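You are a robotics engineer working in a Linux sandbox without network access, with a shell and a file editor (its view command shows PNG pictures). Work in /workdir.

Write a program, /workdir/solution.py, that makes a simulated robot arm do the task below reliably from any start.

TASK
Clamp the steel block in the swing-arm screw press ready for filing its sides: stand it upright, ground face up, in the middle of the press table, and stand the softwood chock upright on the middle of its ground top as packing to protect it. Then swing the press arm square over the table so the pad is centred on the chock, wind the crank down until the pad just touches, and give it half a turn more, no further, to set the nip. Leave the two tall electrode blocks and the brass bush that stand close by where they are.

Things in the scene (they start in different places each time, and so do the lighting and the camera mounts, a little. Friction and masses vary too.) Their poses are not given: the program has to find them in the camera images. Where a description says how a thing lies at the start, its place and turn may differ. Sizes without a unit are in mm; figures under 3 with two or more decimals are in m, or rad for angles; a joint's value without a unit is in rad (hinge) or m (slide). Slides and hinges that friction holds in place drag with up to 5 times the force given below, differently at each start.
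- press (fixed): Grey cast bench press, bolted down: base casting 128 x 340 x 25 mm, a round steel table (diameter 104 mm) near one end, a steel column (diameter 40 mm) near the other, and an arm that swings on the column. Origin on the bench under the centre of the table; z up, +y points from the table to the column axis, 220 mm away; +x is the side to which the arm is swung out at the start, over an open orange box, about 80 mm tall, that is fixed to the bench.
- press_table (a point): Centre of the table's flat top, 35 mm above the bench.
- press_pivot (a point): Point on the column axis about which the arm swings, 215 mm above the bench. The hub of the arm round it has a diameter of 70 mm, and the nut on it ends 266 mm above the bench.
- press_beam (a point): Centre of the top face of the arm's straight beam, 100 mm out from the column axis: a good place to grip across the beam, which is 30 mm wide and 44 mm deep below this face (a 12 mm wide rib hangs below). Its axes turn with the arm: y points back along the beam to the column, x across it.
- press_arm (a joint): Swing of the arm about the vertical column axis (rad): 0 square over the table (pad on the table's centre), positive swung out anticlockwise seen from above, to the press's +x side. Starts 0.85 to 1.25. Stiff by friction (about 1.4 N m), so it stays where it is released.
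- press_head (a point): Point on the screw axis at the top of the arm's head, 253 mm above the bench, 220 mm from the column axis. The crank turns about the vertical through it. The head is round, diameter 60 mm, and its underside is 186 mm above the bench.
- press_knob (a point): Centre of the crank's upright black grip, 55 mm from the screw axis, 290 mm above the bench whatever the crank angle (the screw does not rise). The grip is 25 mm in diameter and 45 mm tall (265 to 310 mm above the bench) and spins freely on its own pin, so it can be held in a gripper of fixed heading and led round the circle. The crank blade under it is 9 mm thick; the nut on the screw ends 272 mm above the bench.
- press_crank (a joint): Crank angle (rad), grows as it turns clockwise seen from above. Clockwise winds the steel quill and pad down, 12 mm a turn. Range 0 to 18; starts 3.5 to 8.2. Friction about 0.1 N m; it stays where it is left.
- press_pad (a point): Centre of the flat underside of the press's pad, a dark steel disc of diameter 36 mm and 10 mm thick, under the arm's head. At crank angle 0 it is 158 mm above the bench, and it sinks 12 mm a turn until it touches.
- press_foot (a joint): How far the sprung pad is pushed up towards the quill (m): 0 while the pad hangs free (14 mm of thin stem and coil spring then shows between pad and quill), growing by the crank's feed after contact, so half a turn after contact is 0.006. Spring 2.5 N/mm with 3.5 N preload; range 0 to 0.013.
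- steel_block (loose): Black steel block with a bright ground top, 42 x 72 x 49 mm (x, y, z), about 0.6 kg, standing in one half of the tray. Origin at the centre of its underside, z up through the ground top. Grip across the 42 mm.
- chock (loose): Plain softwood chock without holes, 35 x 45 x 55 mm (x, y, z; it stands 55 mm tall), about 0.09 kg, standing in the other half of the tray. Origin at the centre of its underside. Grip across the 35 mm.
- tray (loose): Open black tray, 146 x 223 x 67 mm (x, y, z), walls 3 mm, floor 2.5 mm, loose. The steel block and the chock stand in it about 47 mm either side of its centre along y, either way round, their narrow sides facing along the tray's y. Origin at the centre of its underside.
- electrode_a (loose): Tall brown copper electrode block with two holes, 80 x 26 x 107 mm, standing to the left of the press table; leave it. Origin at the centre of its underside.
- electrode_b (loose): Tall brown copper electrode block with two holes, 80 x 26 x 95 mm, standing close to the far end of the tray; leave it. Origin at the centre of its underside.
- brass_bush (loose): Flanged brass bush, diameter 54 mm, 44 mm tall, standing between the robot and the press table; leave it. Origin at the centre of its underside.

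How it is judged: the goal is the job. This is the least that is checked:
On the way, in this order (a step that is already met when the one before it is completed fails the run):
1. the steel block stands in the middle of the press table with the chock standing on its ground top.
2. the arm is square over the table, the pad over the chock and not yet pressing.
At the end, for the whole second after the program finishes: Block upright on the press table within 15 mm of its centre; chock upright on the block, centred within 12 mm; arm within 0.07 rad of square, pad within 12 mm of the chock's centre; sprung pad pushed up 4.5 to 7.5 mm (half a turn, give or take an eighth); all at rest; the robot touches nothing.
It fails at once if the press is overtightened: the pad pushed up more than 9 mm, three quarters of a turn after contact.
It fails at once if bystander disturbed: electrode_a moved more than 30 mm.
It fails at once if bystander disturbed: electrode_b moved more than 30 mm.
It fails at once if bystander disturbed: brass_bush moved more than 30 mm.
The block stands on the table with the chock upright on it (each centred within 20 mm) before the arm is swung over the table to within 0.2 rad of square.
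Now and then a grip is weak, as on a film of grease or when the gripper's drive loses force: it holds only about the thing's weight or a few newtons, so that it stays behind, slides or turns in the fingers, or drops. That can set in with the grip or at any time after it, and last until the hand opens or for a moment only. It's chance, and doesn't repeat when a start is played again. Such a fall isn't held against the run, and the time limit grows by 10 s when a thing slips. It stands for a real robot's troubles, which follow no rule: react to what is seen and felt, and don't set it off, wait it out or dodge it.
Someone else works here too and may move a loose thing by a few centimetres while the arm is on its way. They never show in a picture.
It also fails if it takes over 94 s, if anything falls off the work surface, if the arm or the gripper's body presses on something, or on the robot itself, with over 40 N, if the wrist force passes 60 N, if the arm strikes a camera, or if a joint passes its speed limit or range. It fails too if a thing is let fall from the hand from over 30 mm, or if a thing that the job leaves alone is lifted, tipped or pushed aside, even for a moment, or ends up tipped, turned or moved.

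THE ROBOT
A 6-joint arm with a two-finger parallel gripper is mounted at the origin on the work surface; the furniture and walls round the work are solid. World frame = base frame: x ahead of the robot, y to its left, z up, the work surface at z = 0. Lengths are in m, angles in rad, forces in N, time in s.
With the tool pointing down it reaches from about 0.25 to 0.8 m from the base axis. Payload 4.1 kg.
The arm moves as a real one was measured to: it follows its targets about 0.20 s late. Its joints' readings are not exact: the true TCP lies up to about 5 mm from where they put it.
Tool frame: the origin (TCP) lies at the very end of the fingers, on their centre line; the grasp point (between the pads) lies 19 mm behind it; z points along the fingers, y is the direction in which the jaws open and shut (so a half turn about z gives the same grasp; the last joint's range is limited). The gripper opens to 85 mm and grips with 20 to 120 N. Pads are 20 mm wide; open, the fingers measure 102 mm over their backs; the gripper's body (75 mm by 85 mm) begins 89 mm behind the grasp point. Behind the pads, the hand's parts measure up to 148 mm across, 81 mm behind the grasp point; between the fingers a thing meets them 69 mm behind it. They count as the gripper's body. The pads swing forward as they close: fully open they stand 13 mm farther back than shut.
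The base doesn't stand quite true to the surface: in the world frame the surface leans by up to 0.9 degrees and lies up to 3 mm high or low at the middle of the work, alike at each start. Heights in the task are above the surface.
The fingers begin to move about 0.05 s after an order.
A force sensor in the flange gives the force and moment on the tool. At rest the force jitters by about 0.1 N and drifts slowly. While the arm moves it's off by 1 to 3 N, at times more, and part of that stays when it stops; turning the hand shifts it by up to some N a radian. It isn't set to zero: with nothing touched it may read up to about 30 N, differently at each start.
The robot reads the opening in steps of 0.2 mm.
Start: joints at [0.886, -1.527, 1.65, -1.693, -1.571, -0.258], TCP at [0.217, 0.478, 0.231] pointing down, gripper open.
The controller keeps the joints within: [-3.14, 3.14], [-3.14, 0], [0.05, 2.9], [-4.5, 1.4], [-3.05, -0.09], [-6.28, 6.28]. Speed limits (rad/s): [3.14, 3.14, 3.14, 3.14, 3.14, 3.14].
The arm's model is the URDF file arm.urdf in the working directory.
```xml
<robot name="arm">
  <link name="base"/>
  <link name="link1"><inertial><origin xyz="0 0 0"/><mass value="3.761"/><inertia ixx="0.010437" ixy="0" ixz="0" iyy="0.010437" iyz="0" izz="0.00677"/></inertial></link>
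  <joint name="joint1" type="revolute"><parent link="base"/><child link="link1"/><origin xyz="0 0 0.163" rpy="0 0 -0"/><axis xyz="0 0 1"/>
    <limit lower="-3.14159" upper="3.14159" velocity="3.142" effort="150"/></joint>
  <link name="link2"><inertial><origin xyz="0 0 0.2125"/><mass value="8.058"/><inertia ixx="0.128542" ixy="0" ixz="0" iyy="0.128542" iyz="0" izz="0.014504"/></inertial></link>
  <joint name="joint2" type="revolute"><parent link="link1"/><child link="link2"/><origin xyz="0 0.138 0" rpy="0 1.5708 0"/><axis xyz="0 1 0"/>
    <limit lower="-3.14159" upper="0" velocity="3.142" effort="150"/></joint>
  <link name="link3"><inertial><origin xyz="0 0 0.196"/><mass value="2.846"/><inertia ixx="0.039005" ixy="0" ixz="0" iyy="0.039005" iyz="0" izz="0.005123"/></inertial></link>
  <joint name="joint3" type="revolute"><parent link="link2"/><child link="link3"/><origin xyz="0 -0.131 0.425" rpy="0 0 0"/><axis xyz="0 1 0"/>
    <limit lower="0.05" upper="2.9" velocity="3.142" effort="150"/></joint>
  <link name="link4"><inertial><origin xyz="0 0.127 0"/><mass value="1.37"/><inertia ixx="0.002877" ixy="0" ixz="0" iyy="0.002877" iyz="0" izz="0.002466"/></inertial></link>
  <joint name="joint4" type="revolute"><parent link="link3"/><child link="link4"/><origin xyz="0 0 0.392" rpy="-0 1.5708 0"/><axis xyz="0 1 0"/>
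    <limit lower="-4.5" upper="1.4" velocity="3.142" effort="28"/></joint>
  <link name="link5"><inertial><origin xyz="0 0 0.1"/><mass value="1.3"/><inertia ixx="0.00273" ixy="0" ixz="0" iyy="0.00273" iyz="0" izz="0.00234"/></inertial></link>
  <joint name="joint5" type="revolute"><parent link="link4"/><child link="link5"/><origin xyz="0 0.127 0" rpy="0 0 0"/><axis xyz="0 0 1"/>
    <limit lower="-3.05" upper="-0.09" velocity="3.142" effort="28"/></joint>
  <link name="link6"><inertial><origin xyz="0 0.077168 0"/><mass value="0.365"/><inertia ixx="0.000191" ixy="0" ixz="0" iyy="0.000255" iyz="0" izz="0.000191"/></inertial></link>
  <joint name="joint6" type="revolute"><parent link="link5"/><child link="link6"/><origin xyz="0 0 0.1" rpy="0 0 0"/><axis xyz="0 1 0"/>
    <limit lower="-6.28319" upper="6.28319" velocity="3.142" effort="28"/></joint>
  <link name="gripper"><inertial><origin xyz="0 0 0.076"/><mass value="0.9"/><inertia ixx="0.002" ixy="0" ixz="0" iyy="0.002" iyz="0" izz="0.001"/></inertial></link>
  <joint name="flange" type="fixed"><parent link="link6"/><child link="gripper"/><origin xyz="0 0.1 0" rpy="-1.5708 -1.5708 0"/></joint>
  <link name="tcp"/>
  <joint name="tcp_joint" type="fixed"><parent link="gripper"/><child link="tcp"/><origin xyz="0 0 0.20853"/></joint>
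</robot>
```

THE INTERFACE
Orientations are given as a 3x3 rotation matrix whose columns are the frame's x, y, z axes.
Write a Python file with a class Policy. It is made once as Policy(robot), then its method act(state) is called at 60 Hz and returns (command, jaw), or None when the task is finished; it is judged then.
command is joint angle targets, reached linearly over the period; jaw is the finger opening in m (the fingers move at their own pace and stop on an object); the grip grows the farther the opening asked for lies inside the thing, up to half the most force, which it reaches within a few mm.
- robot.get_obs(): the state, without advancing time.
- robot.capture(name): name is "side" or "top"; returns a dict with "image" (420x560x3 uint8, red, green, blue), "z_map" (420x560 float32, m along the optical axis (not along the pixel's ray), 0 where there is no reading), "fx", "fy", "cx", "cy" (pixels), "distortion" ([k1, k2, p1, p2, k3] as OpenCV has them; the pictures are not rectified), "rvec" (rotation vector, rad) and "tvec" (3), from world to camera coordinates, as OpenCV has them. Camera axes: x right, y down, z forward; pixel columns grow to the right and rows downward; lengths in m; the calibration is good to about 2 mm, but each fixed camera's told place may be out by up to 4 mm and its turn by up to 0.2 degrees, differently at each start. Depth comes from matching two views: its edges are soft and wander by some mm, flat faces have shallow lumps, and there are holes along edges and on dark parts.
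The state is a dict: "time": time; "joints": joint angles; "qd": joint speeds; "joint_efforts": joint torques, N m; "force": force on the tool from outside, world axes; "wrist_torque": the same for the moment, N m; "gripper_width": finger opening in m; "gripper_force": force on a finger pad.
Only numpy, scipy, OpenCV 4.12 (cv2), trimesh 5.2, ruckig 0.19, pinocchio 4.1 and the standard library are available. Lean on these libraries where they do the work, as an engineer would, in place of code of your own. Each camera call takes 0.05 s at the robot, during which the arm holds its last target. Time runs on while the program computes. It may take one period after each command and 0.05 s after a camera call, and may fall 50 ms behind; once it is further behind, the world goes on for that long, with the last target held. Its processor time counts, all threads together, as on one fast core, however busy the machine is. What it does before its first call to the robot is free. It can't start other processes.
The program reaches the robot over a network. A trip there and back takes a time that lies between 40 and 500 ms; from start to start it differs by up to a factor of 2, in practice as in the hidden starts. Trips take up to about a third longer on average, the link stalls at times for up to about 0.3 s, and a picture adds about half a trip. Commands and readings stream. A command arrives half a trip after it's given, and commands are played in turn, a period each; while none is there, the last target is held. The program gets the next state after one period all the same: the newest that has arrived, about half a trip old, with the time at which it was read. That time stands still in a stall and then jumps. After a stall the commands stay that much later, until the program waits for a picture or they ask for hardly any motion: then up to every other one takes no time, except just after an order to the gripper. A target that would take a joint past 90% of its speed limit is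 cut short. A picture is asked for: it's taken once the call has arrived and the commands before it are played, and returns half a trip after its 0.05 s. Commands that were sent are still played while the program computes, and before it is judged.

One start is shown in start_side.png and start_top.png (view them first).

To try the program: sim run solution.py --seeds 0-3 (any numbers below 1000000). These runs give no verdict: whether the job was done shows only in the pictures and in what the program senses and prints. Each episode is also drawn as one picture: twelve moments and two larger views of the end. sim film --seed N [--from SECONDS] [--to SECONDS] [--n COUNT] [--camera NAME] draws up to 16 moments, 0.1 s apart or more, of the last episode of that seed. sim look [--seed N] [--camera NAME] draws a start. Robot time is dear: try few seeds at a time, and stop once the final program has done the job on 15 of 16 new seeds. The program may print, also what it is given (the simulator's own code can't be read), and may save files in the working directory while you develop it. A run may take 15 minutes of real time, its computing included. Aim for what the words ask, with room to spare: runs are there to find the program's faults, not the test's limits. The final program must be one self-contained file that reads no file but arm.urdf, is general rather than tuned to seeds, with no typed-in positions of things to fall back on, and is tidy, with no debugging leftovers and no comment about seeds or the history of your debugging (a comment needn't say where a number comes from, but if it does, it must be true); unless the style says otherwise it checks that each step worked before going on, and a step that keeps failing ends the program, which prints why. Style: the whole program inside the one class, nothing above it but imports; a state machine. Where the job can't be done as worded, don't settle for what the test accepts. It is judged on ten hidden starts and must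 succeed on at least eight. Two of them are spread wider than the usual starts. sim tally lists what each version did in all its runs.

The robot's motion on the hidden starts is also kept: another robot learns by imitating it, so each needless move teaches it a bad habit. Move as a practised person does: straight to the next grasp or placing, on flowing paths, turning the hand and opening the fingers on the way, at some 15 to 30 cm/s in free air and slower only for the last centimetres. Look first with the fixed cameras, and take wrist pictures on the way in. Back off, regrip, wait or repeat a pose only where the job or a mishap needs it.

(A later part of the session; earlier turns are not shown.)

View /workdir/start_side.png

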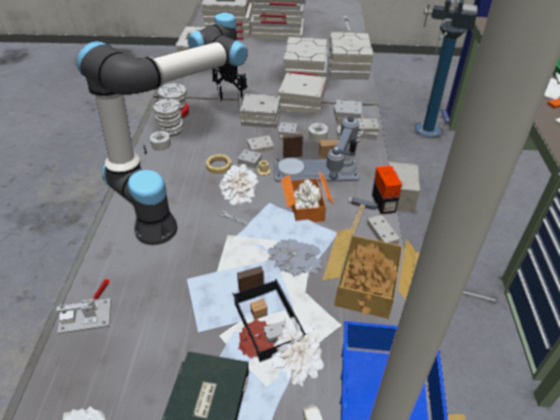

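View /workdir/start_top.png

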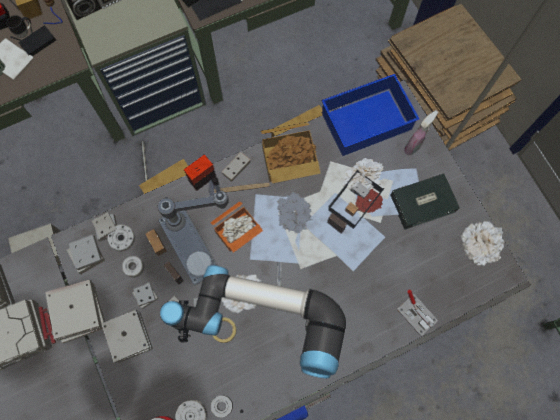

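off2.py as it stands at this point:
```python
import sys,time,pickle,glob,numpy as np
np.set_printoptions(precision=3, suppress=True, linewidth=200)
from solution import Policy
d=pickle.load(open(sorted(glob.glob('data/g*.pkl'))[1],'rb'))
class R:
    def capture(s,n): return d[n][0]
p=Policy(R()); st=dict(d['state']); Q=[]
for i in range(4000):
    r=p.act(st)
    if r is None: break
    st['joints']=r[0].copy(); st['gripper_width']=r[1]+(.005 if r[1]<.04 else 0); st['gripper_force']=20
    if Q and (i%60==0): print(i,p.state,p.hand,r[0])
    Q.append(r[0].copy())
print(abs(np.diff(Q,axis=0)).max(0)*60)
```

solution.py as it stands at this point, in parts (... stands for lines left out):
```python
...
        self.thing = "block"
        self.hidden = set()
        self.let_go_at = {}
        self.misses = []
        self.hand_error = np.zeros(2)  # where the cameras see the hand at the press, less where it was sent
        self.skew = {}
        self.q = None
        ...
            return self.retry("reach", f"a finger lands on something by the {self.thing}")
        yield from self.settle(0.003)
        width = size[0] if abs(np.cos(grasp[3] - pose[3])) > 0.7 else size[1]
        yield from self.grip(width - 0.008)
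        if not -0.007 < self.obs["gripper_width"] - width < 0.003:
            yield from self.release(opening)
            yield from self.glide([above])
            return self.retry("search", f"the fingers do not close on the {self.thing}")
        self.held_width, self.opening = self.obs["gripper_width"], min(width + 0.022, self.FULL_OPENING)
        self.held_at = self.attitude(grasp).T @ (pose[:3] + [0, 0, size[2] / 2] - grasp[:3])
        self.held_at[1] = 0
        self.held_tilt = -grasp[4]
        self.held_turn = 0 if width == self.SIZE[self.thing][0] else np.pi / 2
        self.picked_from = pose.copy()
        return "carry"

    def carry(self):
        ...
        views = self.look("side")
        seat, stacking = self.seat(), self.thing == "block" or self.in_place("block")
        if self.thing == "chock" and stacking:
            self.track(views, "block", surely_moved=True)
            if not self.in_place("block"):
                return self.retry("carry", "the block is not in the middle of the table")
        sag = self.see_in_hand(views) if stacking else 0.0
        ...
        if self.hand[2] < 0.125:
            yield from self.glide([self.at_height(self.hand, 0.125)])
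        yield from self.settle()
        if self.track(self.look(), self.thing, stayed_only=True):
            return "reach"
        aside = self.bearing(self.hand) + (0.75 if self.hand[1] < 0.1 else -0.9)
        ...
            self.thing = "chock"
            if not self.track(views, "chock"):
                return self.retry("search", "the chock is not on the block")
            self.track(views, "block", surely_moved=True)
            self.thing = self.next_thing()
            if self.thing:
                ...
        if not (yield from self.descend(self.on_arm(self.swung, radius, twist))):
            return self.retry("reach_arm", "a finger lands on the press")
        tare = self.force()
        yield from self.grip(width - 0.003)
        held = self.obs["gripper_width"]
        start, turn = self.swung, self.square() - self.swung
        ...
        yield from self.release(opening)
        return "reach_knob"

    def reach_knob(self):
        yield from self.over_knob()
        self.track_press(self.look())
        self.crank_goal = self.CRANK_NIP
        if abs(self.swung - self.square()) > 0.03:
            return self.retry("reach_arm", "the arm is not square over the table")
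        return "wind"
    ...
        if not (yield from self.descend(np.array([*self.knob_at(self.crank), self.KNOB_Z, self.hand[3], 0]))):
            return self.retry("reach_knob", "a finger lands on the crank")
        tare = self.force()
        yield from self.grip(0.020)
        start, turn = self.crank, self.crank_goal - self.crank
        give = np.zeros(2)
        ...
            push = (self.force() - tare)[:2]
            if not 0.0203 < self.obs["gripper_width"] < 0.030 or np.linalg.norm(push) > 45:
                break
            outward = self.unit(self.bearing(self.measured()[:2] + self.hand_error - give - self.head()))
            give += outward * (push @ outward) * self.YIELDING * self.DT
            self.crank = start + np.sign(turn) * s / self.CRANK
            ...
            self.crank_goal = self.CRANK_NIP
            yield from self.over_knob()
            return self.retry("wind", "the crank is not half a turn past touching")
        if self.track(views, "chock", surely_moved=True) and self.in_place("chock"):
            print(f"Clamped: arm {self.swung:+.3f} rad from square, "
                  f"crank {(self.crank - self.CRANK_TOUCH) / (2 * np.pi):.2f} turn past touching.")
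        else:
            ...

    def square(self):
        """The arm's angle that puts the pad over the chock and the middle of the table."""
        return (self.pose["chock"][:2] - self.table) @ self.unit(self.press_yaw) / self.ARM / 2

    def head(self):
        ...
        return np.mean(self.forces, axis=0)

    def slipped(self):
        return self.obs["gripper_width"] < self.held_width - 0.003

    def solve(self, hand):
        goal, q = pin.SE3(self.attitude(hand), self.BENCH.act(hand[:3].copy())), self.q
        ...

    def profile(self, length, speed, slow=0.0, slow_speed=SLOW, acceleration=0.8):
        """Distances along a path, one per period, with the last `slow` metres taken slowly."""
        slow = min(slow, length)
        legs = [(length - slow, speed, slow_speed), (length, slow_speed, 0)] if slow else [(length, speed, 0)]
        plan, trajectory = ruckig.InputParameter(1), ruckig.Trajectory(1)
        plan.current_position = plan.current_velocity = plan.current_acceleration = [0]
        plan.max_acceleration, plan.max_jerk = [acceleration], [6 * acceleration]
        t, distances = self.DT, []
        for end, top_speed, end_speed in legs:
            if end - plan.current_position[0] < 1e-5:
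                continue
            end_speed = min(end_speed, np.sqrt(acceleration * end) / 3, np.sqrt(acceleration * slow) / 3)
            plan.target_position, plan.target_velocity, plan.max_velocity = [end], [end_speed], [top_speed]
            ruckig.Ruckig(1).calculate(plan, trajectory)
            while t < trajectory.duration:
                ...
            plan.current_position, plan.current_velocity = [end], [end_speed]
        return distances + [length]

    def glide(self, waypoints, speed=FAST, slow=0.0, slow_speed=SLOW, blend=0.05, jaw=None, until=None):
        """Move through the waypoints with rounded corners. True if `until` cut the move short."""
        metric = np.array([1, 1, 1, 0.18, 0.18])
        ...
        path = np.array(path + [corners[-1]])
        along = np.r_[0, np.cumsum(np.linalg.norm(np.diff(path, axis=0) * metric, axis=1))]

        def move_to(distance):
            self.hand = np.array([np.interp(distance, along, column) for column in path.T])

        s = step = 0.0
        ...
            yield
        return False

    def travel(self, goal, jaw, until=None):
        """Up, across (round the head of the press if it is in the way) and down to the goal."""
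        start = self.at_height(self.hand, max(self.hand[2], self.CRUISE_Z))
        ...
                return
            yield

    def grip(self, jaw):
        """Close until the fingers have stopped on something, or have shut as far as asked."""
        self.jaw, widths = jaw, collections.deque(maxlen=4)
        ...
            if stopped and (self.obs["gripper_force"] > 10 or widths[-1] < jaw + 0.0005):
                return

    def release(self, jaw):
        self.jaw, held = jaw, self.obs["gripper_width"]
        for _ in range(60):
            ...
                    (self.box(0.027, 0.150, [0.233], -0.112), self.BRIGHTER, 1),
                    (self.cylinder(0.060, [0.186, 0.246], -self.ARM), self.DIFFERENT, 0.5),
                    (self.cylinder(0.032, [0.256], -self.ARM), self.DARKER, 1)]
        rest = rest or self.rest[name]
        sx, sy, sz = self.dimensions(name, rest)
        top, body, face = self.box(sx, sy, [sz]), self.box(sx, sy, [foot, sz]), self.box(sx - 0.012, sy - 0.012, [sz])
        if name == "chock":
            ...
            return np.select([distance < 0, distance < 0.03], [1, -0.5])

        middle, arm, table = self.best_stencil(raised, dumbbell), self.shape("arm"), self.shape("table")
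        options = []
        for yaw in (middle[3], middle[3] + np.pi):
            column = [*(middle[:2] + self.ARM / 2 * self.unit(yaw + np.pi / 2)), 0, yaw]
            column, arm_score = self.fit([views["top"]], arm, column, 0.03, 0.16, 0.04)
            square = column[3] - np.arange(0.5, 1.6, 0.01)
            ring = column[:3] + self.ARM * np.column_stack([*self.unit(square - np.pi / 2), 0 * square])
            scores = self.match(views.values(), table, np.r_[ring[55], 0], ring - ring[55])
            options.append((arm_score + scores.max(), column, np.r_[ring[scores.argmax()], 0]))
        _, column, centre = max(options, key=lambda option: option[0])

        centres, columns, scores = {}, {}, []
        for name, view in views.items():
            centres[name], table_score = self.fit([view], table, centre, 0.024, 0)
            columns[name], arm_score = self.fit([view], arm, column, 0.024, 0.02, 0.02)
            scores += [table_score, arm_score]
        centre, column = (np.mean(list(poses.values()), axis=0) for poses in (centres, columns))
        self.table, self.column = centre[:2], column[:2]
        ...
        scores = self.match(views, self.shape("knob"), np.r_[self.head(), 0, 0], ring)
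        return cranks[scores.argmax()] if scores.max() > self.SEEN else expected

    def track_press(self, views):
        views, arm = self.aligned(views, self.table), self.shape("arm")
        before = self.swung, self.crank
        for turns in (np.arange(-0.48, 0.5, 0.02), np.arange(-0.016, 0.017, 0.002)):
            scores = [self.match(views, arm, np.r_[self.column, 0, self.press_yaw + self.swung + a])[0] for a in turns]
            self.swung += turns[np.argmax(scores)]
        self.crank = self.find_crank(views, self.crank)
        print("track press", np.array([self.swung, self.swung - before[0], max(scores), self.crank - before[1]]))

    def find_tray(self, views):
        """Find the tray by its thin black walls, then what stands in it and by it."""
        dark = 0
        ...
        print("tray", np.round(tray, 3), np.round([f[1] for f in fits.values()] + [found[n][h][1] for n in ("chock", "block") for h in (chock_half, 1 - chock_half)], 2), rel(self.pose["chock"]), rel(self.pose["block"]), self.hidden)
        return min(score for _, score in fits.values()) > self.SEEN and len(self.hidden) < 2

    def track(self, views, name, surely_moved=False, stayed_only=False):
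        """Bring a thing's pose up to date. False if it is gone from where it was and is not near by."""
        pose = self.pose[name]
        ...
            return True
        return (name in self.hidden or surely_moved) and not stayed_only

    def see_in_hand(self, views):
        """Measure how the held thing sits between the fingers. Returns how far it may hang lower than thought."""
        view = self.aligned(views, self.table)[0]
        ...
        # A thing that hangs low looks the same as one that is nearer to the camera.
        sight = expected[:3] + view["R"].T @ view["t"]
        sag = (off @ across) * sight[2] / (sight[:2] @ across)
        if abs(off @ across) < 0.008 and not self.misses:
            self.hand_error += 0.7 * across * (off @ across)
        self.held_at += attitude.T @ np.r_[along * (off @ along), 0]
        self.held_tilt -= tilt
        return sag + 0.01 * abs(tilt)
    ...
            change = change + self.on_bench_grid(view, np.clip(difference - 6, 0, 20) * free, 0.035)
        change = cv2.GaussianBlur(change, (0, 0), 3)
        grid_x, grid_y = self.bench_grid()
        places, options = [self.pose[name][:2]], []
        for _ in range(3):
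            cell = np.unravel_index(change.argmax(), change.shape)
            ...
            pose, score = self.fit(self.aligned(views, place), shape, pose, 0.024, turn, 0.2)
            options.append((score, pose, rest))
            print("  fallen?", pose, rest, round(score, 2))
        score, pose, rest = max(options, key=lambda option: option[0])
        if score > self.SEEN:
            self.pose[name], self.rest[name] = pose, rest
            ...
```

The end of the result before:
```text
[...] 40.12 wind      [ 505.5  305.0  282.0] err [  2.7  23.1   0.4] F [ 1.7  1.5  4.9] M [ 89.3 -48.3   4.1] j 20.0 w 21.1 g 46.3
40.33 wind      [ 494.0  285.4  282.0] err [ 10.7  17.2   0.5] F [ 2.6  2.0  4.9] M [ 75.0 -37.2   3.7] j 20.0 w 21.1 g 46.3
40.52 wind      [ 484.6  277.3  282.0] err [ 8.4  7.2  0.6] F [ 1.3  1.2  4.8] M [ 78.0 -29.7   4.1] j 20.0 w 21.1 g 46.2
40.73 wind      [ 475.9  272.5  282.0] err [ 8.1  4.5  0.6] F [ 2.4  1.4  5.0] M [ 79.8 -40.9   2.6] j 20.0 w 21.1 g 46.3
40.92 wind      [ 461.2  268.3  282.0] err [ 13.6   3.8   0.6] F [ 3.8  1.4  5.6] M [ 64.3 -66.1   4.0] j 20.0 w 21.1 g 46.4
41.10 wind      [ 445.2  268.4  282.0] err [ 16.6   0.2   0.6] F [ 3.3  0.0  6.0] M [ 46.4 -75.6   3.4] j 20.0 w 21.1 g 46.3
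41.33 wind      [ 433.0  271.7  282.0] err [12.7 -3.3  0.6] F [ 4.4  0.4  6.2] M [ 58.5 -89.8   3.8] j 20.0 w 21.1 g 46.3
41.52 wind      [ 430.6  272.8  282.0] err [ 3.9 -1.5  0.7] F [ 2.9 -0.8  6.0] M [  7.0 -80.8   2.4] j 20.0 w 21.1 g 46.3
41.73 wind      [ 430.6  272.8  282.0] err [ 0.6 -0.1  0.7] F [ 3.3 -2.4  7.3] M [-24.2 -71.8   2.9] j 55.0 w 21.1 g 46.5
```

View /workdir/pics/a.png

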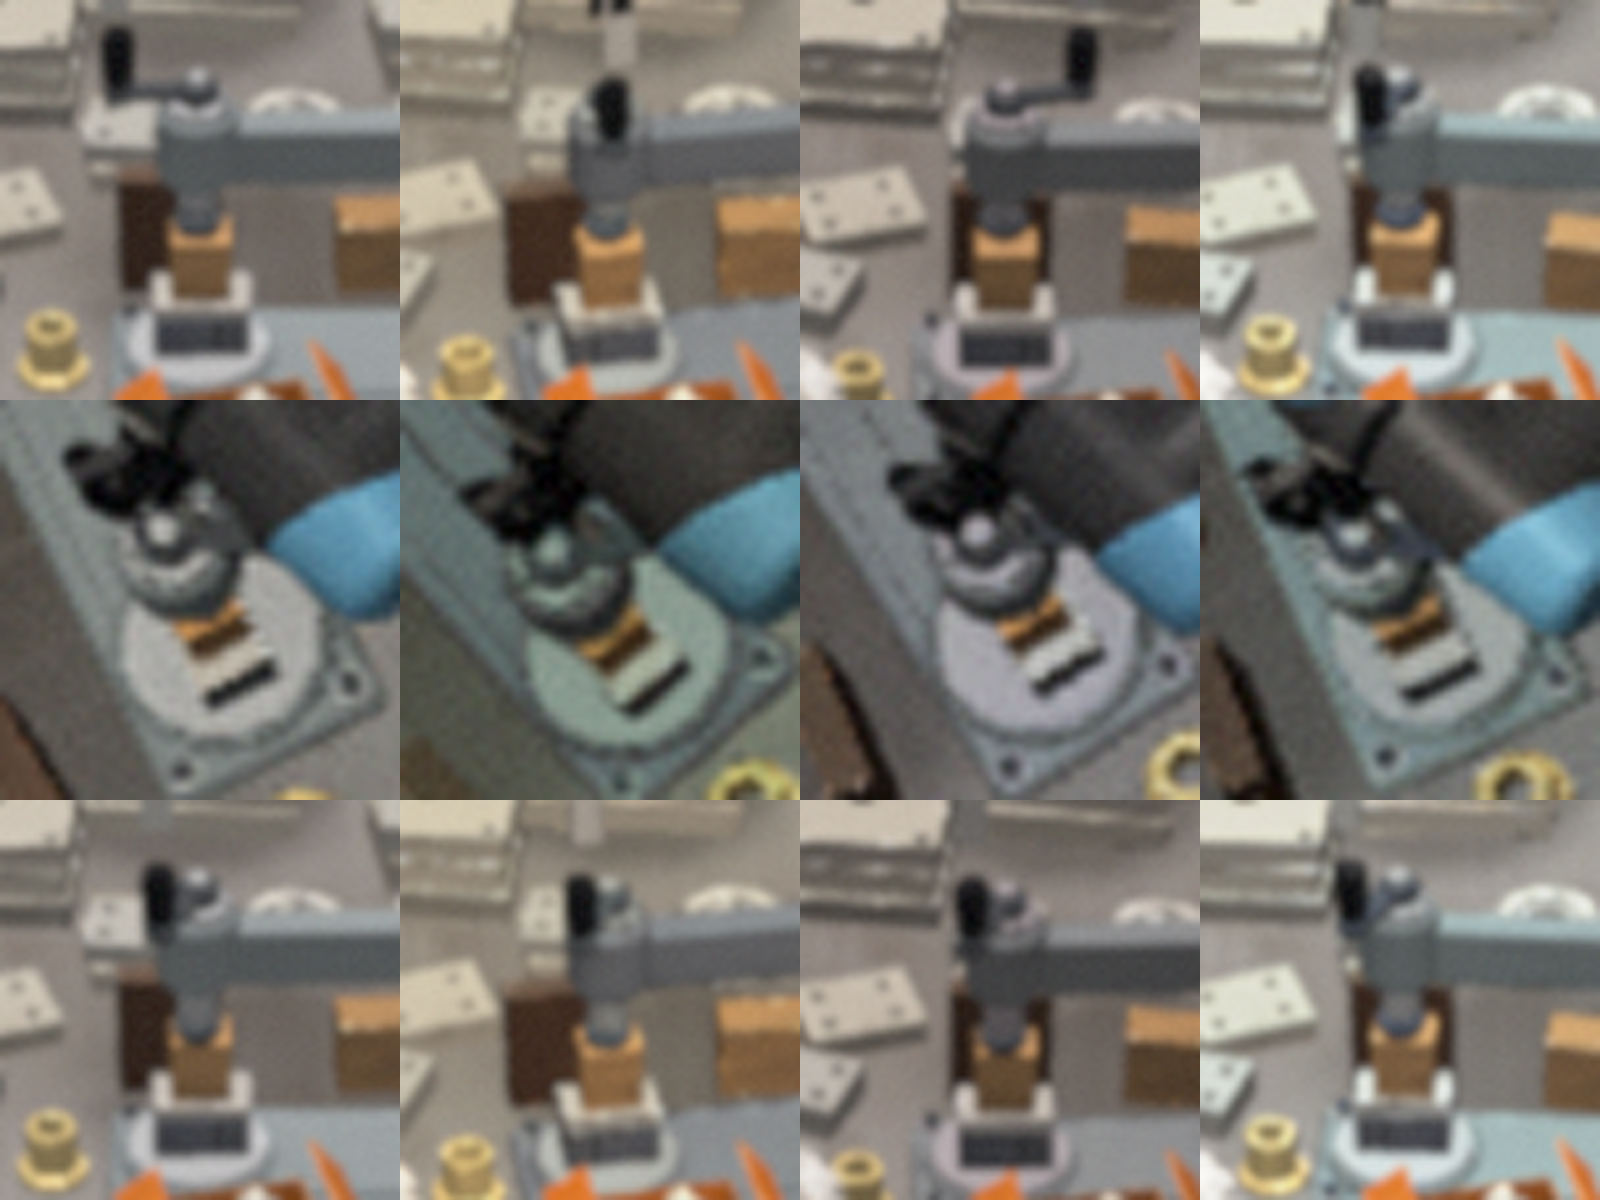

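```bash
cd /workdir; cat > ed.py <<'E'
t=open('solution.py').read()
def between(a,b,new):
    global t
    i=t.index(a); j=t.index(b,i); t=t[:i]+new+t[j:]
def rep(a,b):
    global t
    assert t.count(a)==1,(t.count(a),a); t=t.replace(a,b)
def save(): open('solution.py','w').write(t); open('dev.py','w').write(t+open('tail.py').read())
E
cat > e1.py <<'E'
from ed import *
rep("        self.misses = []\n","        self.misses = [0.0]\n")
between("        yield from self.grip(width - 0.008)","        self.held_at = self.att","""        if not (yield from self.grip(width, 0.008, opening)):
            yield from self.glide([above])
            return self.retry("search", f"the fingers do not hold the {self.thing}")
        self.opening = min(width + 0.022, self.FULL_OPENING)
""")
rep("        self.picked_from = pose.copy()\n","")
rep("""            self.track(views, "block", surely_moved=True)
            if not self.in_place("block"):
                return self.retry("carry",""","""            self.track(views, "block")
            if not self.in_place("block"):
                return self.retry("carry",""")
rep("""            self.track(views, "block", surely_moved=True)
""","")
rep("""        if self.track(self.look(), self.thing, stayed_only=True):""","""        if self.track(self.look(), self.thing, must_show=True):""")
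between("        yield from self.grip(width - 0.003)","    def reach_knob","""        if not (yield from self.grip(width, 0.003, opening)):
            return self.retry("reach_arm", "the fingers do not hold the arm")
        start, turn = self.swung, self.square() - self.swung
        give, drag = np.zeros(2), 0.0
        for s in self.paced(self.profile(abs(turn) * radius, 0.14, acceleration=0.2),
                            lambda: self.slipped() or np.linalg.norm(self.force() - tare) > 55):
            outward = self.unit(self.bearing(self.measured()[:2] - self.column))
            push = self.force() - tare
            give += np.array([push[:2] @ outward, push[2]]) * self.YIELDING * self.DT
            drag += (push[:2] @ [-outward[1], outward[0]] - drag) * self.DT / 0.6
            self.swung = start + np.sign(turn) * s / radius
            self.hand = self.on_arm(self.swung - drag / self.STIFFNESS / radius, radius + give[0], twist)
            self.hand[2] += give[1]
            yield
        yield from self.settle()
        print("swing give", give * 1e3, drag, drag * radius)
        yield from self.release(opening)
        return "reach_arm" if self.cut_short and self.retry("reach_arm", "the arm has slipped") != "end" else "reach_knob"

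""")
rep("""        return "reach_arm" if self.cut_short and self.retry("reach_arm", "the arm has slipped") != "end" else "reach_knob"
""","""        if self.cut_short:
            return self.retry("reach_arm", "the arm does not follow the hand")
        return "reach_knob"
""")
rep("abs(self.swung - self.square()) > 0.03:","abs(self.swung - self.square()) > 0.035:")
between("        yield from self.grip(0.020)","            outward = self.unit(self.bearing(self.measured()[:2] + self.hand_error","""        if not (yield from self.grip(0.025, 0.009, self.KNOB_OPENING)):
            return self.retry("inspect", "the fingers do not hold the knob")
        start, turn = self.crank, self.crank_goal - self.crank
        give = np.zeros(2)
        for s in self.paced(self.profile(abs(turn) * self.CRANK, 0.14, acceleration=0.2),
                            lambda: self.slipped() or np.linalg.norm(self.force() - tare) > 45):
            push = (self.force() - tare)[:2]
""")
rep("""        if self.track(views, "chock", surely_moved=True) and self.in_place("chock"):
""","""        chock, score = self.fit(self.aligned(views, self.table), self.shape("packing"), self.pose["chock"], 0.015, 0)
        print("packing", (chock[:2] - self.head()) * 1e3, (chock - self.pose["chock"]) * 1e3, score)
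        if score > 0.5 and np.linalg.norm((chock - self.pose["chock"])[:2]) < 0.008:
""")
rep("""        rest = rest or self.rest[name]
""","""        if name == "packing":  # the chock, with its top hidden by the press
            return [(self.box(*self.SIZE["chock"][:2], [0, self.SIZE["chock"][2]]), self.WOODIER, 1)]
        rest = rest or self.rest[name]
""")
rep("""        return (self.pose["chock"][:2] - self.table) @ self.unit(self.press_yaw) / self.ARM / 2""","""        return 0.6 * (self.pose["chock"][:2] - self.table) @ self.unit(self.press_yaw) / self.ARM""")
rep("""        return self.obs["gripper_width"] < self.held_width - 0.003
""","""        \"\"\"Whether the fingers have shut on nothing, or have been forced apart.\"\"\"
        return not self.jaw + 0.0003 < self.obs["gripper_width"] < self.held_width + 0.007
""")
between("        slow = min(slow, length)","        plan, trajectory =","""        slow = min(slow, length)
        run_up = min(slow, length - slow) if slow < length else slow
        join = min(slow_speed, acceleration * (np.sqrt(1 / 144 + 2 * run_up / acceleration) - 1 / 12))
        legs = [(length - slow, speed, join), (length, slow_speed, 0)] if slow else [(length, speed, 0)]
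""")
rep("""            end_speed = min(end_speed, np.sqrt(acceleration * end) / 3, np.sqrt(acceleration * slow) / 3)
""","")
rep("""    def glide(self""","""    def paced(self, distances, until=None):
        \"\"\"The distances one by one. Once `until` holds, `cut_short` is set and they brake to a stop.\"\"\"
        self.cut_short, s, step = False, 0.0, 0.0
        for distance in distances:
            if until and until():
                self.cut_short = True
                yield from s + np.cumsum(np.arange(step, 0, -3.0 * self.DT ** 2)[1:])
                return
            s, step = distance, distance - s
            yield s

    def glide(self""")
between("\n        def move_to(distance)","    def travel","""        for s in self.paced(self.profile(along[-1], speed, slow, slow_speed), until):
            self.hand = np.array([np.interp(s, along, column) for column in path.T])
            if jaw is not None and s > along[-1] / 2:
                self.jaw = jaw
            yield
        return self.cut_short

""")
between("    def grip(self","    def release",'''    def grip(self, width, squeeze, opening):
        """Close on something of the given width, afresh if the grip is weak. False, and open, if it is not there."""
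        for _ in range(2):
            self.jaw, widths, start = width - squeeze, collections.deque(maxlen=5), self.obs["gripper_width"]
            times = collections.deque(maxlen=5)
            for _ in range(90):
                yield
                if self.obs["time"] not in times:
                    times.append(self.obs["time"])
                    widths.append(self.obs["gripper_width"])
                if len(widths) == widths.maxlen and np.ptp(widths) < 0.0005 and widths[-1] < start - 0.002:
                    break
            self.held_width = self.obs["gripper_width"]
            there = self.jaw + 0.0003 < self.held_width < width + 0.003
            if there and self.obs["gripper_force"] > 15:
                return True
            self.jaw = opening
            for _ in range(60):
                yield
                if self.obs["gripper_width"] > opening - 0.004:
                    break
            if not there:
                break
        return False

''')
between("        before = self.swung, self.crank\n","    def find_tray",'''        swung = self.swung
        for turns in (np.arange(-0.6, 0.61, 0.02), np.arange(-0.016, 0.017, 0.002)):
            scores = [self.match(views, arm, np.r_[self.column, 0, self.press_yaw + swung + a])[0] for a in turns]
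            swung += turns[np.argmax(scores)]
        d = swung - self.swung
        if abs(swung - self.swung) > 0.03:
            self.swung = swung
        crank = self.find_crank(views, self.crank)
        print("track press", np.array([swung, d, max(scores), crank - self.crank]))
        if abs(crank - self.crank) > 0.12:
            self.crank = crank

''')
rep("""    def track_press(self, views):
""",'''    def track_press(self, views):
        """Correct the arm's and the crank's angles where the pictures differ by more than their own noise."""
''')
between("    def track(self","    def see_in_hand",'''    def track(self, views, name, must_show=False):
        """Bring a thing's pose up to date. False if it is gone from where it was and is not near by."""
        pose = self.pose[name]
        now, before = self.aligned(views, pose), self.aligned({key: self.before[key] for key in views}, pose)
        shape = self.shape(name, foot=0.008 * (pose[2] < 0.01))
        if name in self.let_go_at:
            seen, score = self.fit(now, shape, pose, 0.024, 0.3)
            print("placed", name, (seen[:2] - self.table) * 1e3, score, "vs hand", (seen[:2] - self.let_go_at[name]) * 1e3)
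            miss = seen[:2] - self.let_go_at.pop(name)
            if score > self.SEEN:
                self.pose[name] = seen
                self.learn_hand_error(miss)
            return score > self.SEEN
        here = self.fit(now, shape, pose, 0.003, 0)[1]
        was = self.fit([{**old, "free": old["free"] * new["free"]} for old, new in zip(before, now)], shape, pose, 0.003, 0)[1]
        print("track", name, round(here, 2), round(was, 2))
        if name not in self.hidden and here > 0.8 * max(was, 1.0):
            return True
        moved, score = self.fit(now, shape, pose, 0.054, 0.5, unlike=before)
        print("  moved?", (moved - pose) * 1e3, score, self.match(before, shape, moved)[0])
        if score > max(self.SEEN, here + 0.15, self.match(before, shape, moved)[0] + 0.15):
            self.pose[name] = moved
            self.hidden.discard(name)
            return True
        return here > 0.7 * was - 0.1 and (here > 0.5 or not must_show)

    def learn_hand_error(self, miss):
        """Take in how far a thing is seen from the hand. Only across the press, where the jaws centre it."""
        across = self.unit(self.press_yaw)
        if abs((miss - self.hand_error) @ across) < 0.011:
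            self.misses.append(miss @ across)
            self.hand_error = across * np.mean(self.misses)

''')
rep("""        if abs(off @ across) < 0.008 and not self.misses:
            self.hand_error += 0.7 * across * (off @ across)
""","""        if not tilt:
            self.learn_hand_error(off + self.hand_error)
""")
between("        places, options = [self.pose[name][:2]], []","        score, pose, rest = max(options",'''        options = []
        for _ in range(3):
            cell = np.unravel_index(change.argmax(), change.shape)
            place = np.array([grid_x[cell], grid_y[cell]])
            change[np.hypot(grid_x - place[0], grid_y - place[1]) < 0.05] = 0
            now, before = self.aligned(views, place), self.aligned(self.before, place)
            for rest in list(self.RESTS)[:4 if name == "block" else 3]:
                pose = np.r_[place, self.support(name, place), 0]
                shape = self.shape(name, rest, foot=0.006 * (pose[2] < 0.01))
                turn = np.pi if name == "block" and self.RESTS[rest][2] != 2 else np.pi / 2
                pose, score = self.fit(now, shape, pose, 0.024, turn, 0.2)
                is_new = score > self.match(before, shape, pose)[0] + 0.25
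                options.append((score * is_new, pose, rest))
                print("  fallen?", pose, rest, round(score, 2), is_new)
''')
save()
E
python3 e1.py; python3 off2.py | grep -v fallen | head -24;  time sim run dev.py --seeds 4-11 > r.txt; grep -vE "^    [0-9.]+ (survey|reach|grasp|carry|set_down|reach_arm|swing|reach_knob|wind|inspect)$|drawn|printed" r.txt
```

```text
press [0.497 0.335] [-1.581  1.107  7.838] [1.9  1.68 1.73 1.37] 0.22054399295706154
tray [ 0.453 -0.236  0.     1.828] [2.73 2.47 1.88 0.2  0.58 1.33] [  8.1 -49.2  84.9] [-6.4 45.3 93.2] set()
60 reach [ 0.264  0.305  0.21  -0.997  0.   ] [ 0.456 -1.867  1.996 -1.699 -1.571 -0.041]
120 reach [ 0.326  0.071  0.187 -1.765  0.   ] [-0.275 -2.017  2.147 -1.701 -1.571 -0.003]
180 reach [ 0.388 -0.164  0.164 -2.534  0.   ] [-0.76  -1.716  2.006 -1.861 -1.571  0.28 ]
track tray 2.52 2.52
track block 1.14 1.14
track chock 1.88 1.88
240 grasp [ 0.411 -0.253  0.109 -2.829  0.   ] [-0.835 -1.532  2.015 -2.054 -1.571  0.423]
300 grasp [ 0.411 -0.253  0.035 -2.829  0.   ] [-0.834 -1.439  2.105 -2.237 -1.571  0.424]
360 grasp [ 0.411 -0.253  0.024 -2.829  0.   ] [-0.834 -1.424  2.116 -2.262 -1.571  0.424]
420 carry [ 0.411 -0.253  0.024 -2.829  0.   ] [-0.834 -1.424  2.115 -2.262 -1.571  0.424]
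480 carry [ 0.415 -0.156  0.155 -2.625  0.   ] [-0.618 -1.712  2.019 -1.877 -1.571  0.381]
540 carry [ 0.426  0.106  0.155 -2.078  0.   ] [-0.005 -1.685  1.992 -1.878 -1.571  0.447]
600 carry [ 0.497  0.335  0.119 -1.581  0.   ] [ 0.368 -1.271  1.692 -1.993 -1.571  0.377]
in hand [ 16.938 -36.072   0.      0.   ] -0.17053917050361633 [0.333 0.275 0.121 0.245 0.375 0.406]
660 set_down [ 0.497  0.335  0.076 -1.581  0.   ] [ 0.368 -1.249  1.72  -2.042 -1.571  0.378]
720 set_down [ 0.497  0.335  0.067 -1.581  0.   ] [ 0.368 -1.239  1.732 -2.064 -1.571  0.378]
780 set_down [ 0.497  0.335  0.058 -1.581  0.   ] [ 0.368 -1.229  1.744 -2.086 -1.571  0.378]
840 set_down [ 0.497  0.335  0.049 -1.581  0.   ] [ 0.368 -1.218  1.755 -2.108 -1.571  0.378]
touch False -10.000016512221183
The block was not felt to touch; the next look will show how it stands.
900 reach [ 0.495  0.329  0.136 -1.597  0.   ] [ 0.342 -1.359  1.631 -1.843 -1.571  0.397]
960 reach [ 0.437  0.088  0.155 -2.204  0.   ] [-0.165 -1.688  1.995 -1.878 -1.571  0.532]
seed 4: ran (41.83 s, 1.08 s of it while the program computed)
  peaks (forces smoothed over 0.04 s; joint_speed as a share of its limit): {'wrist_N': 14.45, 'joint_speed': 0.44}
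    LOG /workdir/logs/1799218764_1981.pkl
    press [0.476 0.343] [-1.658  1.099  4.738] [1.2  1.49 1.56 1.46] 0.22075715330010082
    tray [ 0.466 -0.378  0.     2.518] [ 2.53  1.49  1.45 -0.14  0.45  1.29] [ 2.3 46.8 87.5] [ -8.3 -49.3  88.1] set()
    track tray 1.72 1.72
    track block 1.29 1.29
    track chock 1.32 1.31
    in hand [-1.356 -0.584  0.     0.   ] 1.359472632408142 [0.85  0.866 1.134 1.166 0.782 0.656]
    touch True 0.8230400426014334
    track tray 1.86 1.63
    placed block [1.954 2.821] 1.277957558631897 vs hand [0.628 2.585]
    track chock 1.35 1.36
    track block 1.33 1.36
    in hand [-1.485  2.539  0.     0.   ] 1.6049989461898804 [0.974 1.057 1.385 1.4   1.07  0.889]
    touch True 0.2650268619669993
    track press [ 1.095 -0.004  1.493  0.008]
    placed chock [2.501 0.594] 1.6795759201049805 vs hand [-0.061  0.571]
    arm grip 0.22 -0.0 0.06
    swing give [1.168 1.005] -1.314438091681446 -0.28917638016991815
    track press [ 0.006  0.008  1.28  -0.022]
    wind give [-0.528  0.264]
    track press [ 0.018  0.02   1.305 -0.012]
    packing [1.75  0.775] [0.046 0.598 0.    0.   ] 0.8490697741508484
    Clamped: arm -0.002 rad from square, crank 0.50 turn past touching.
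    40.08 end
seed 5: ran (39.83 s, 1.31 s of it while the program computed)
  peaks (forces smoothed over 0.04 s; joint_speed as a share of its limit): {'wrist_N': 13.41, 'joint_speed': 0.43}
    LOG /workdir/logs/1799218764_1980.pkl
    press [0.49  0.359] [-1.588  1.033  4.428] [1.68 1.15 1.76 1.35] 0.2201168863977384
    tray [ 0.522 -0.34   0.     0.19 ] [ 2.51  1.82  1.39 -0.06  0.67  1.34] [ 10.3 -47.   91.9] [ 1.7 44.1 86.8] set()
    track tray 2.05 2.04
    track block 1.41 1.43
    track chock 1.34 1.32
    in hand [ 0.677 -1.312  0.     0.   ] 1.275955319404602 [0.67  0.787 1.111 1.156 0.774 0.737]
    touch True 0.7165376291220562
    track tray 2.14 2.05
    placed block [ 0.7   -0.012] 1.3690166473388672 vs hand [ 1.389 -0.674]
    track chock 1.14 1.22
    track block 1.35 1.37
    in hand [0.774 4.287 0.    0.   ] 1.4933831691741943 [1.056 1.227 1.474 1.366 1.214 1.115]
    touch True 4.489682219266059
    track press [ 1.025 -0.008  1.35  -0.002]
    placed chock [2.389 1.659] 1.593324899673462 vs hand [2.746 2.078]
    arm grip 0.22 0.0 0.06
    swing give [-0.119  0.914] 5.268163698704968 1.158996013715093
    track press [-0.003  0.002  1.289 -0.012]
    wind give [-0.177 -0.066]
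    track press [-0.001  0.004  1.331 -0.022]
    packing [4.251 0.951] [1.998 0.31  0.    0.   ] 0.8122832179069519
    Clamped: arm -0.005 rad from square, crank 0.50 turn past touching.
    38.11 end
seed 6: ran (37.46 s, 1.01 s of it while the program computed)
  peaks (forces smoothed over 0.04 s; joint_speed as a share of its limit): {'wrist_N': 24.04, 'joint_speed': 0.42}
    LOG /workdir/logs/1799218764_1983.pkl
    press [0.499 0.337] [-1.402  1.159  6.048] [1.71 1.38 1.74 1.44] 0.21988978248702445
    tray [ 0.467 -0.235  0.     2.748] [ 2.36  2.14  1.4  -0.1   0.71  1.14] [-11.2  46.1  93.8] [-11.3 -43.7  90. ] set()
    track tray 2.13 2.12
    track block 1.26 1.27
    track chock 1.37 1.36
    in hand [-1.373  2.099  0.     0.   ] 1.4102014303207397 [0.631 0.784 1.218 1.136 0.851 0.649]
    touch True 0.4846690559102487
    track tray 2.11 2.09
    placed block [ 2.437 -0.608] 1.2366774082183838 vs hand [1.258 0.357]
    track chock 1.3 1.3
    track block 1.36 1.25
    in hand [-2.216  7.027  0.     0.   ] 1.1111953258514404 [0.616 0.736 0.909 0.957 0.84  0.725]
    touch True 0.10214189489075876
    track press [ 1.155 -0.004  1.47   0.018]
    placed chock [2.776 0.672] 1.650863528251648 vs hand [0.128 3.409]
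    arm grip 0.16320551261088806 0.0 0.03
    swing give [2.713 1.547] 11.002737255095088 1.7957073738407092
    track press [ 0.011  0.012  1.263 -0.002]
    wind give [-2.004  0.974]
    track press [-0.007 -0.006  1.331 -0.002]
    packing [3.596 0.686] [0.691 0.11  0.    0.   ] 0.727175772190094
    Clamped: arm -0.001 rad from square, crank 0.50 turn past touching.
    35.82 end
seed 7: ran (47.03 s, 1.12 s of it while the program computed)
  peaks (forces smoothed over 0.04 s; joint_speed as a share of its limit): {'wrist_N': 14.21, 'joint_speed': 0.44}
    LOG /workdir/logs/1799218764_1982.pkl
    press [0.48  0.365] [-1.607  0.946  6.788] [1.39 1.52 1.66 0.96] 0.22032021295814452
    tray [ 0.452 -0.228  0.     2.097] [ 2.54  2.36  1.61 -0.05  0.63  1.48] [ -5.  -48.   91.3] [ 7.3 48.4 88.7] set()
    track tray 2.38 2.37
    track block 1.34 1.35
    track chock 1.61 1.61
    Trying again: the block has slipped from the fingers.
    7.67 search
    track block 1.33 1.34
    track tray 2.37 2.38
    track block 1.34 1.34
    track chock 1.61 1.61
    Trying again: the block has slipped from the fingers.
    12.10 search
    track block 1.37 1.34
    track tray 2.38 2.37
    track block 1.37 1.34
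    track chock 1.62 1.61
    in hand [-0.711 -0.274  0.     0.   ] 1.168690800666809 [0.592 0.674 0.968 1.088 0.718 0.681]
    touch True 0.18818699613272483
    track tray 2.44 2.41
    placed block [-0.037 -0.999] 1.2338958978652954 vs hand [-0.742 -1.124]
    track chock 1.5 1.51
    track block 1.31 0.0
    in hand [-1.764  6.469  0.     0.   ] 1.5705441236495972 [0.942 1.089 1.377 1.351 1.03  0.934]
    touch True 0.1801126032119904
    track press [ 0.94  -0.006  1.215  0.018]
    placed chock [1.318 0.462] 1.7010241746902466 vs hand [-0.622  2.151]
    arm grip 0.168 0.0 0.03
    swing give [-0.314  0.503] 5.905561342771907 0.9921343055856805
    track press [ 0.007  0.008  1.346 -0.042]
    wind give [-1.127  0.983]
    track press [ 0.003  0.004  1.36  -0.012]
    packing [1.687 0.466] [0.701 0.298 0.    0.   ] 0.8530625700950623
    Clamped: arm -0.001 rad from square, crank 0.50 turn past touching.
    45.26 end
seed 8: ran (40.44 s, 0.88 s of it while the program computed)
  peaks (forces smoothed over 0.04 s; joint_speed as a share of its limit): {'wrist_N': 13.09, 'joint_speed': 0.44}
    LOG /workdir/logs/1799218839_2034.pkl
    press [0.465 0.334] [-1.488  1.059  7.938] [2.05 1.47 1.89 1.13] 0.2197955445426204
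    tray [ 0.435 -0.339  0.     1.415] [ 2.7   1.86  1.58 -0.04  0.7   1.57] [-11.7 -47.3  95.7] [ 9.5 49.  86.2] set()
    track tray 2.18 2.17
    track block 1.47 1.45
    track chock 1.61 1.6
    in hand [-3.227 -5.885  0.     0.   ] 1.379706621170044 [0.868 0.904 1.142 1.162 0.832 0.828]
    touch True 0.3704514115743865
    track tray 2.16 2.08
    placed block [ 1.873 -2.143] 1.363757610321045 vs hand [-1.585 -5.238]
    track chock 1.61 1.61
    track block 1.36 1.4
    in hand [-5.279  3.177  0.     0.   ] 1.3789061307907104 [0.658 0.816 1.144 1.187 0.99  0.86 ]
    touch True 0.44619678413687636
    track press [ 1.055 -0.004  1.309 -0.002]
    placed chock [ 1.576 -0.316] 1.6647883653640747 vs hand [-4.124 -2.31 ]
    arm grip 0.168 0.0 0.03
    swing give [0.586 0.564] 3.966517558872527 0.6663749498905845
    track press [ 0.013  0.012  1.301 -0.142]
    wind give [ 0.106 -0.342]
    track press [ 0.011  0.01   1.288 -0.022]
    packing [ 2.48  -0.275] [ 0.722 -0.241  0.     0.   ] 0.7524913549423218
    Clamped: arm +0.001 rad from square, crank 0.50 turn past touching.
    38.71 end
seed 9: ran (40.53 s, 0.89 s of it while the program computed)
  peaks (forces smoothed over 0.04 s; joint_speed as a share of its limit): {'wrist_N': 16.81, 'joint_speed': 0.43}
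    LOG /workdir/logs/1799218847_2042.pkl
    press [0.461 0.345] [-1.439  1.172  4.418] [1.71 1.32 1.75 1.5 ] 0.22080833158183727
    tray [ 0.39  -0.307  0.     0.813] [ 2.12  1.9   1.53 -0.08  0.5   1.5 ] [  9.7 -48.3  91.9] [11.7 42.4 86.2] set()
    track tray 1.91 1.91
    track block 1.46 1.45
    track chock 1.31 1.31
    in hand [1.553 1.215 0.    0.   ] 1.3745380640029907 [0.733 0.925 1.197 1.161 0.819 0.596]
    touch True 0.3235257120013657
    track tray 2.01 1.91
    placed block [-0.191  3.707] 1.2628509998321533 vs hand [1.429 4.427]
    track chock 1.31 1.31
    track block 1.36 1.38
    in hand [1.038 2.055 0.    0.   ] 1.4336100816726685 [0.924 1.02  1.201 1.257 0.888 0.729]
    touch True 0.3026430149663806
    track press [ 1.17  -0.002  1.407 -0.002]
    placed chock [-1.355  1.394] 1.7382984161376953 vs hand [-0.263  1.9  ]
    arm grip 0.22 0.0 0.06
    swing give [1.517 1.557] 4.256256182424019 0.9363763601332841
    track press [0.016 0.02  1.271 0.028]
    wind give [-0.03   0.007]
    track press [ 0.008  0.012  1.368 -0.032]
    packing [-0.014  0.28 ] [ 2.021 -0.079  0.     0.   ] 0.8600531220436096
    Clamped: arm -0.004 rad from square, crank 0.50 turn past touching.
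    38.83 end
seed 10: ran (40.31 s, 0.88 s of it while the program computed)
  peaks (forces smoothed over 0.04 s; joint_speed as a share of its limit): {'wrist_N': 16.34, 'joint_speed': 0.43}
    LOG /workdir/logs/1799218848_2045.pkl
    press [0.488 0.335] [-1.629  1.1    4.718] [1.82 1.35 1.52 1.25] 0.22043720692334054
    tray [ 0.464 -0.286  0.     0.748] [1.97 1.72 1.8  0.01 0.33 1.27] [  1.4 -44.9  93.8] [-1.7 53.  88.1] set()
    track tray 1.87 1.86
    track block 1.17 1.15
    track chock 1.68 1.65
    in hand [2.553 4.258 0.    0.   ] 1.1852800846099854 [0.576 0.71  0.959 1.058 0.766 0.677]
    touch True 0.6762634507581217
    track tray 1.75 1.86
    placed block [1.115 1.938] 1.272014856338501 vs hand [3.539 4.   ]
    track chock 1.68 1.68
    track block 1.2 1.25
    in hand [2.006 5.192 0.    0.   ] 1.5274327993392944 [0.784 0.891 1.227 1.348 1.036 0.915]
    touch True 0.4977983683269738
    track press [ 1.09  -0.01   1.364  0.018]
    placed chock [2.422 3.555] 1.8477987051010132 vs hand [3.806 6.671]
    arm grip 0.22 -0.0 0.06
    swing give [-0.612  0.747] 5.955311322185306 1.3101684908807674
    track press [-0.018 -0.008  1.079 -0.132]
    wind give [-0.089 -0.156]
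    track press [-0.006  0.004  1.155 -0.022]
    packing [2.16  1.963] [0.315 0.592 0.    0.   ] 0.9918765425682068
    Clamped: arm -0.010 rad from square, crank 0.50 turn past touching.
    38.58 end
seed 11: ran (39.79 s, 0.87 s of it while the program computed)
  peaks (forces smoothed over 0.04 s; joint_speed as a share of its limit): {'wrist_N': 19.03, 'joint_speed': 0.42}
    LOG /workdir/logs/1799218885_2060.pkl
    press [0.451 0.343] [-1.664  1.214  5.528] [1.75 1.51 1.83 1.18] 0.2202811268323017
    tray [ 0.366 -0.341  0.     1.107] [2.54 1.89 1.68 0.11 0.32 1.46] [  1.2 -49.2  93.8] [10.7 50.  90. ] set()
    track tray 2.1 2.08
    track block 1.48 1.47
    track chock 1.55 1.53
    in hand [-4.906 -6.27   0.     0.   ] 1.2483673095703125 [0.594 0.803 1.042 1.114 0.767 0.624]
    touch True 6.48188298595858
    track tray 2.08 1.98
    placed block [0.485 1.963] 1.3336697816848755 vs hand [-4.108 -0.971]
    track chock 1.55 1.55
    track block 1.25 1.3
    in hand [-6.382  6.925  0.     0.   ] 1.539495825767517 [0.858 0.957 1.261 1.246 0.93  0.796]
    touch True 0.28697121362712685
    track press [ 1.212 -0.002  1.42   0.028]
    placed chock [0.744 3.335] 1.789452075958252 vs hand [-6.571  1.903]
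    arm grip 0.22 -0.32522203923056003 0.06
    swing give [-2.392  1.732] 3.5503287697499415 0.7810723293449872
    track press [-0.013 -0.004  1.114 -0.012]
    wind give [-0.177 -0.64 ]
    track press [-0.011 -0.002  1.342 -0.012]
    packing [0.601 1.597] [0.336 0.26  0.    0.   ] 0.9503741264343262
    Clamped: arm -0.009 rad from square, crank 0.50 turn past touching.
    38.17 end
8 run

real	3m47.025s
user	0m0.042s
sys	0m0.016s
```

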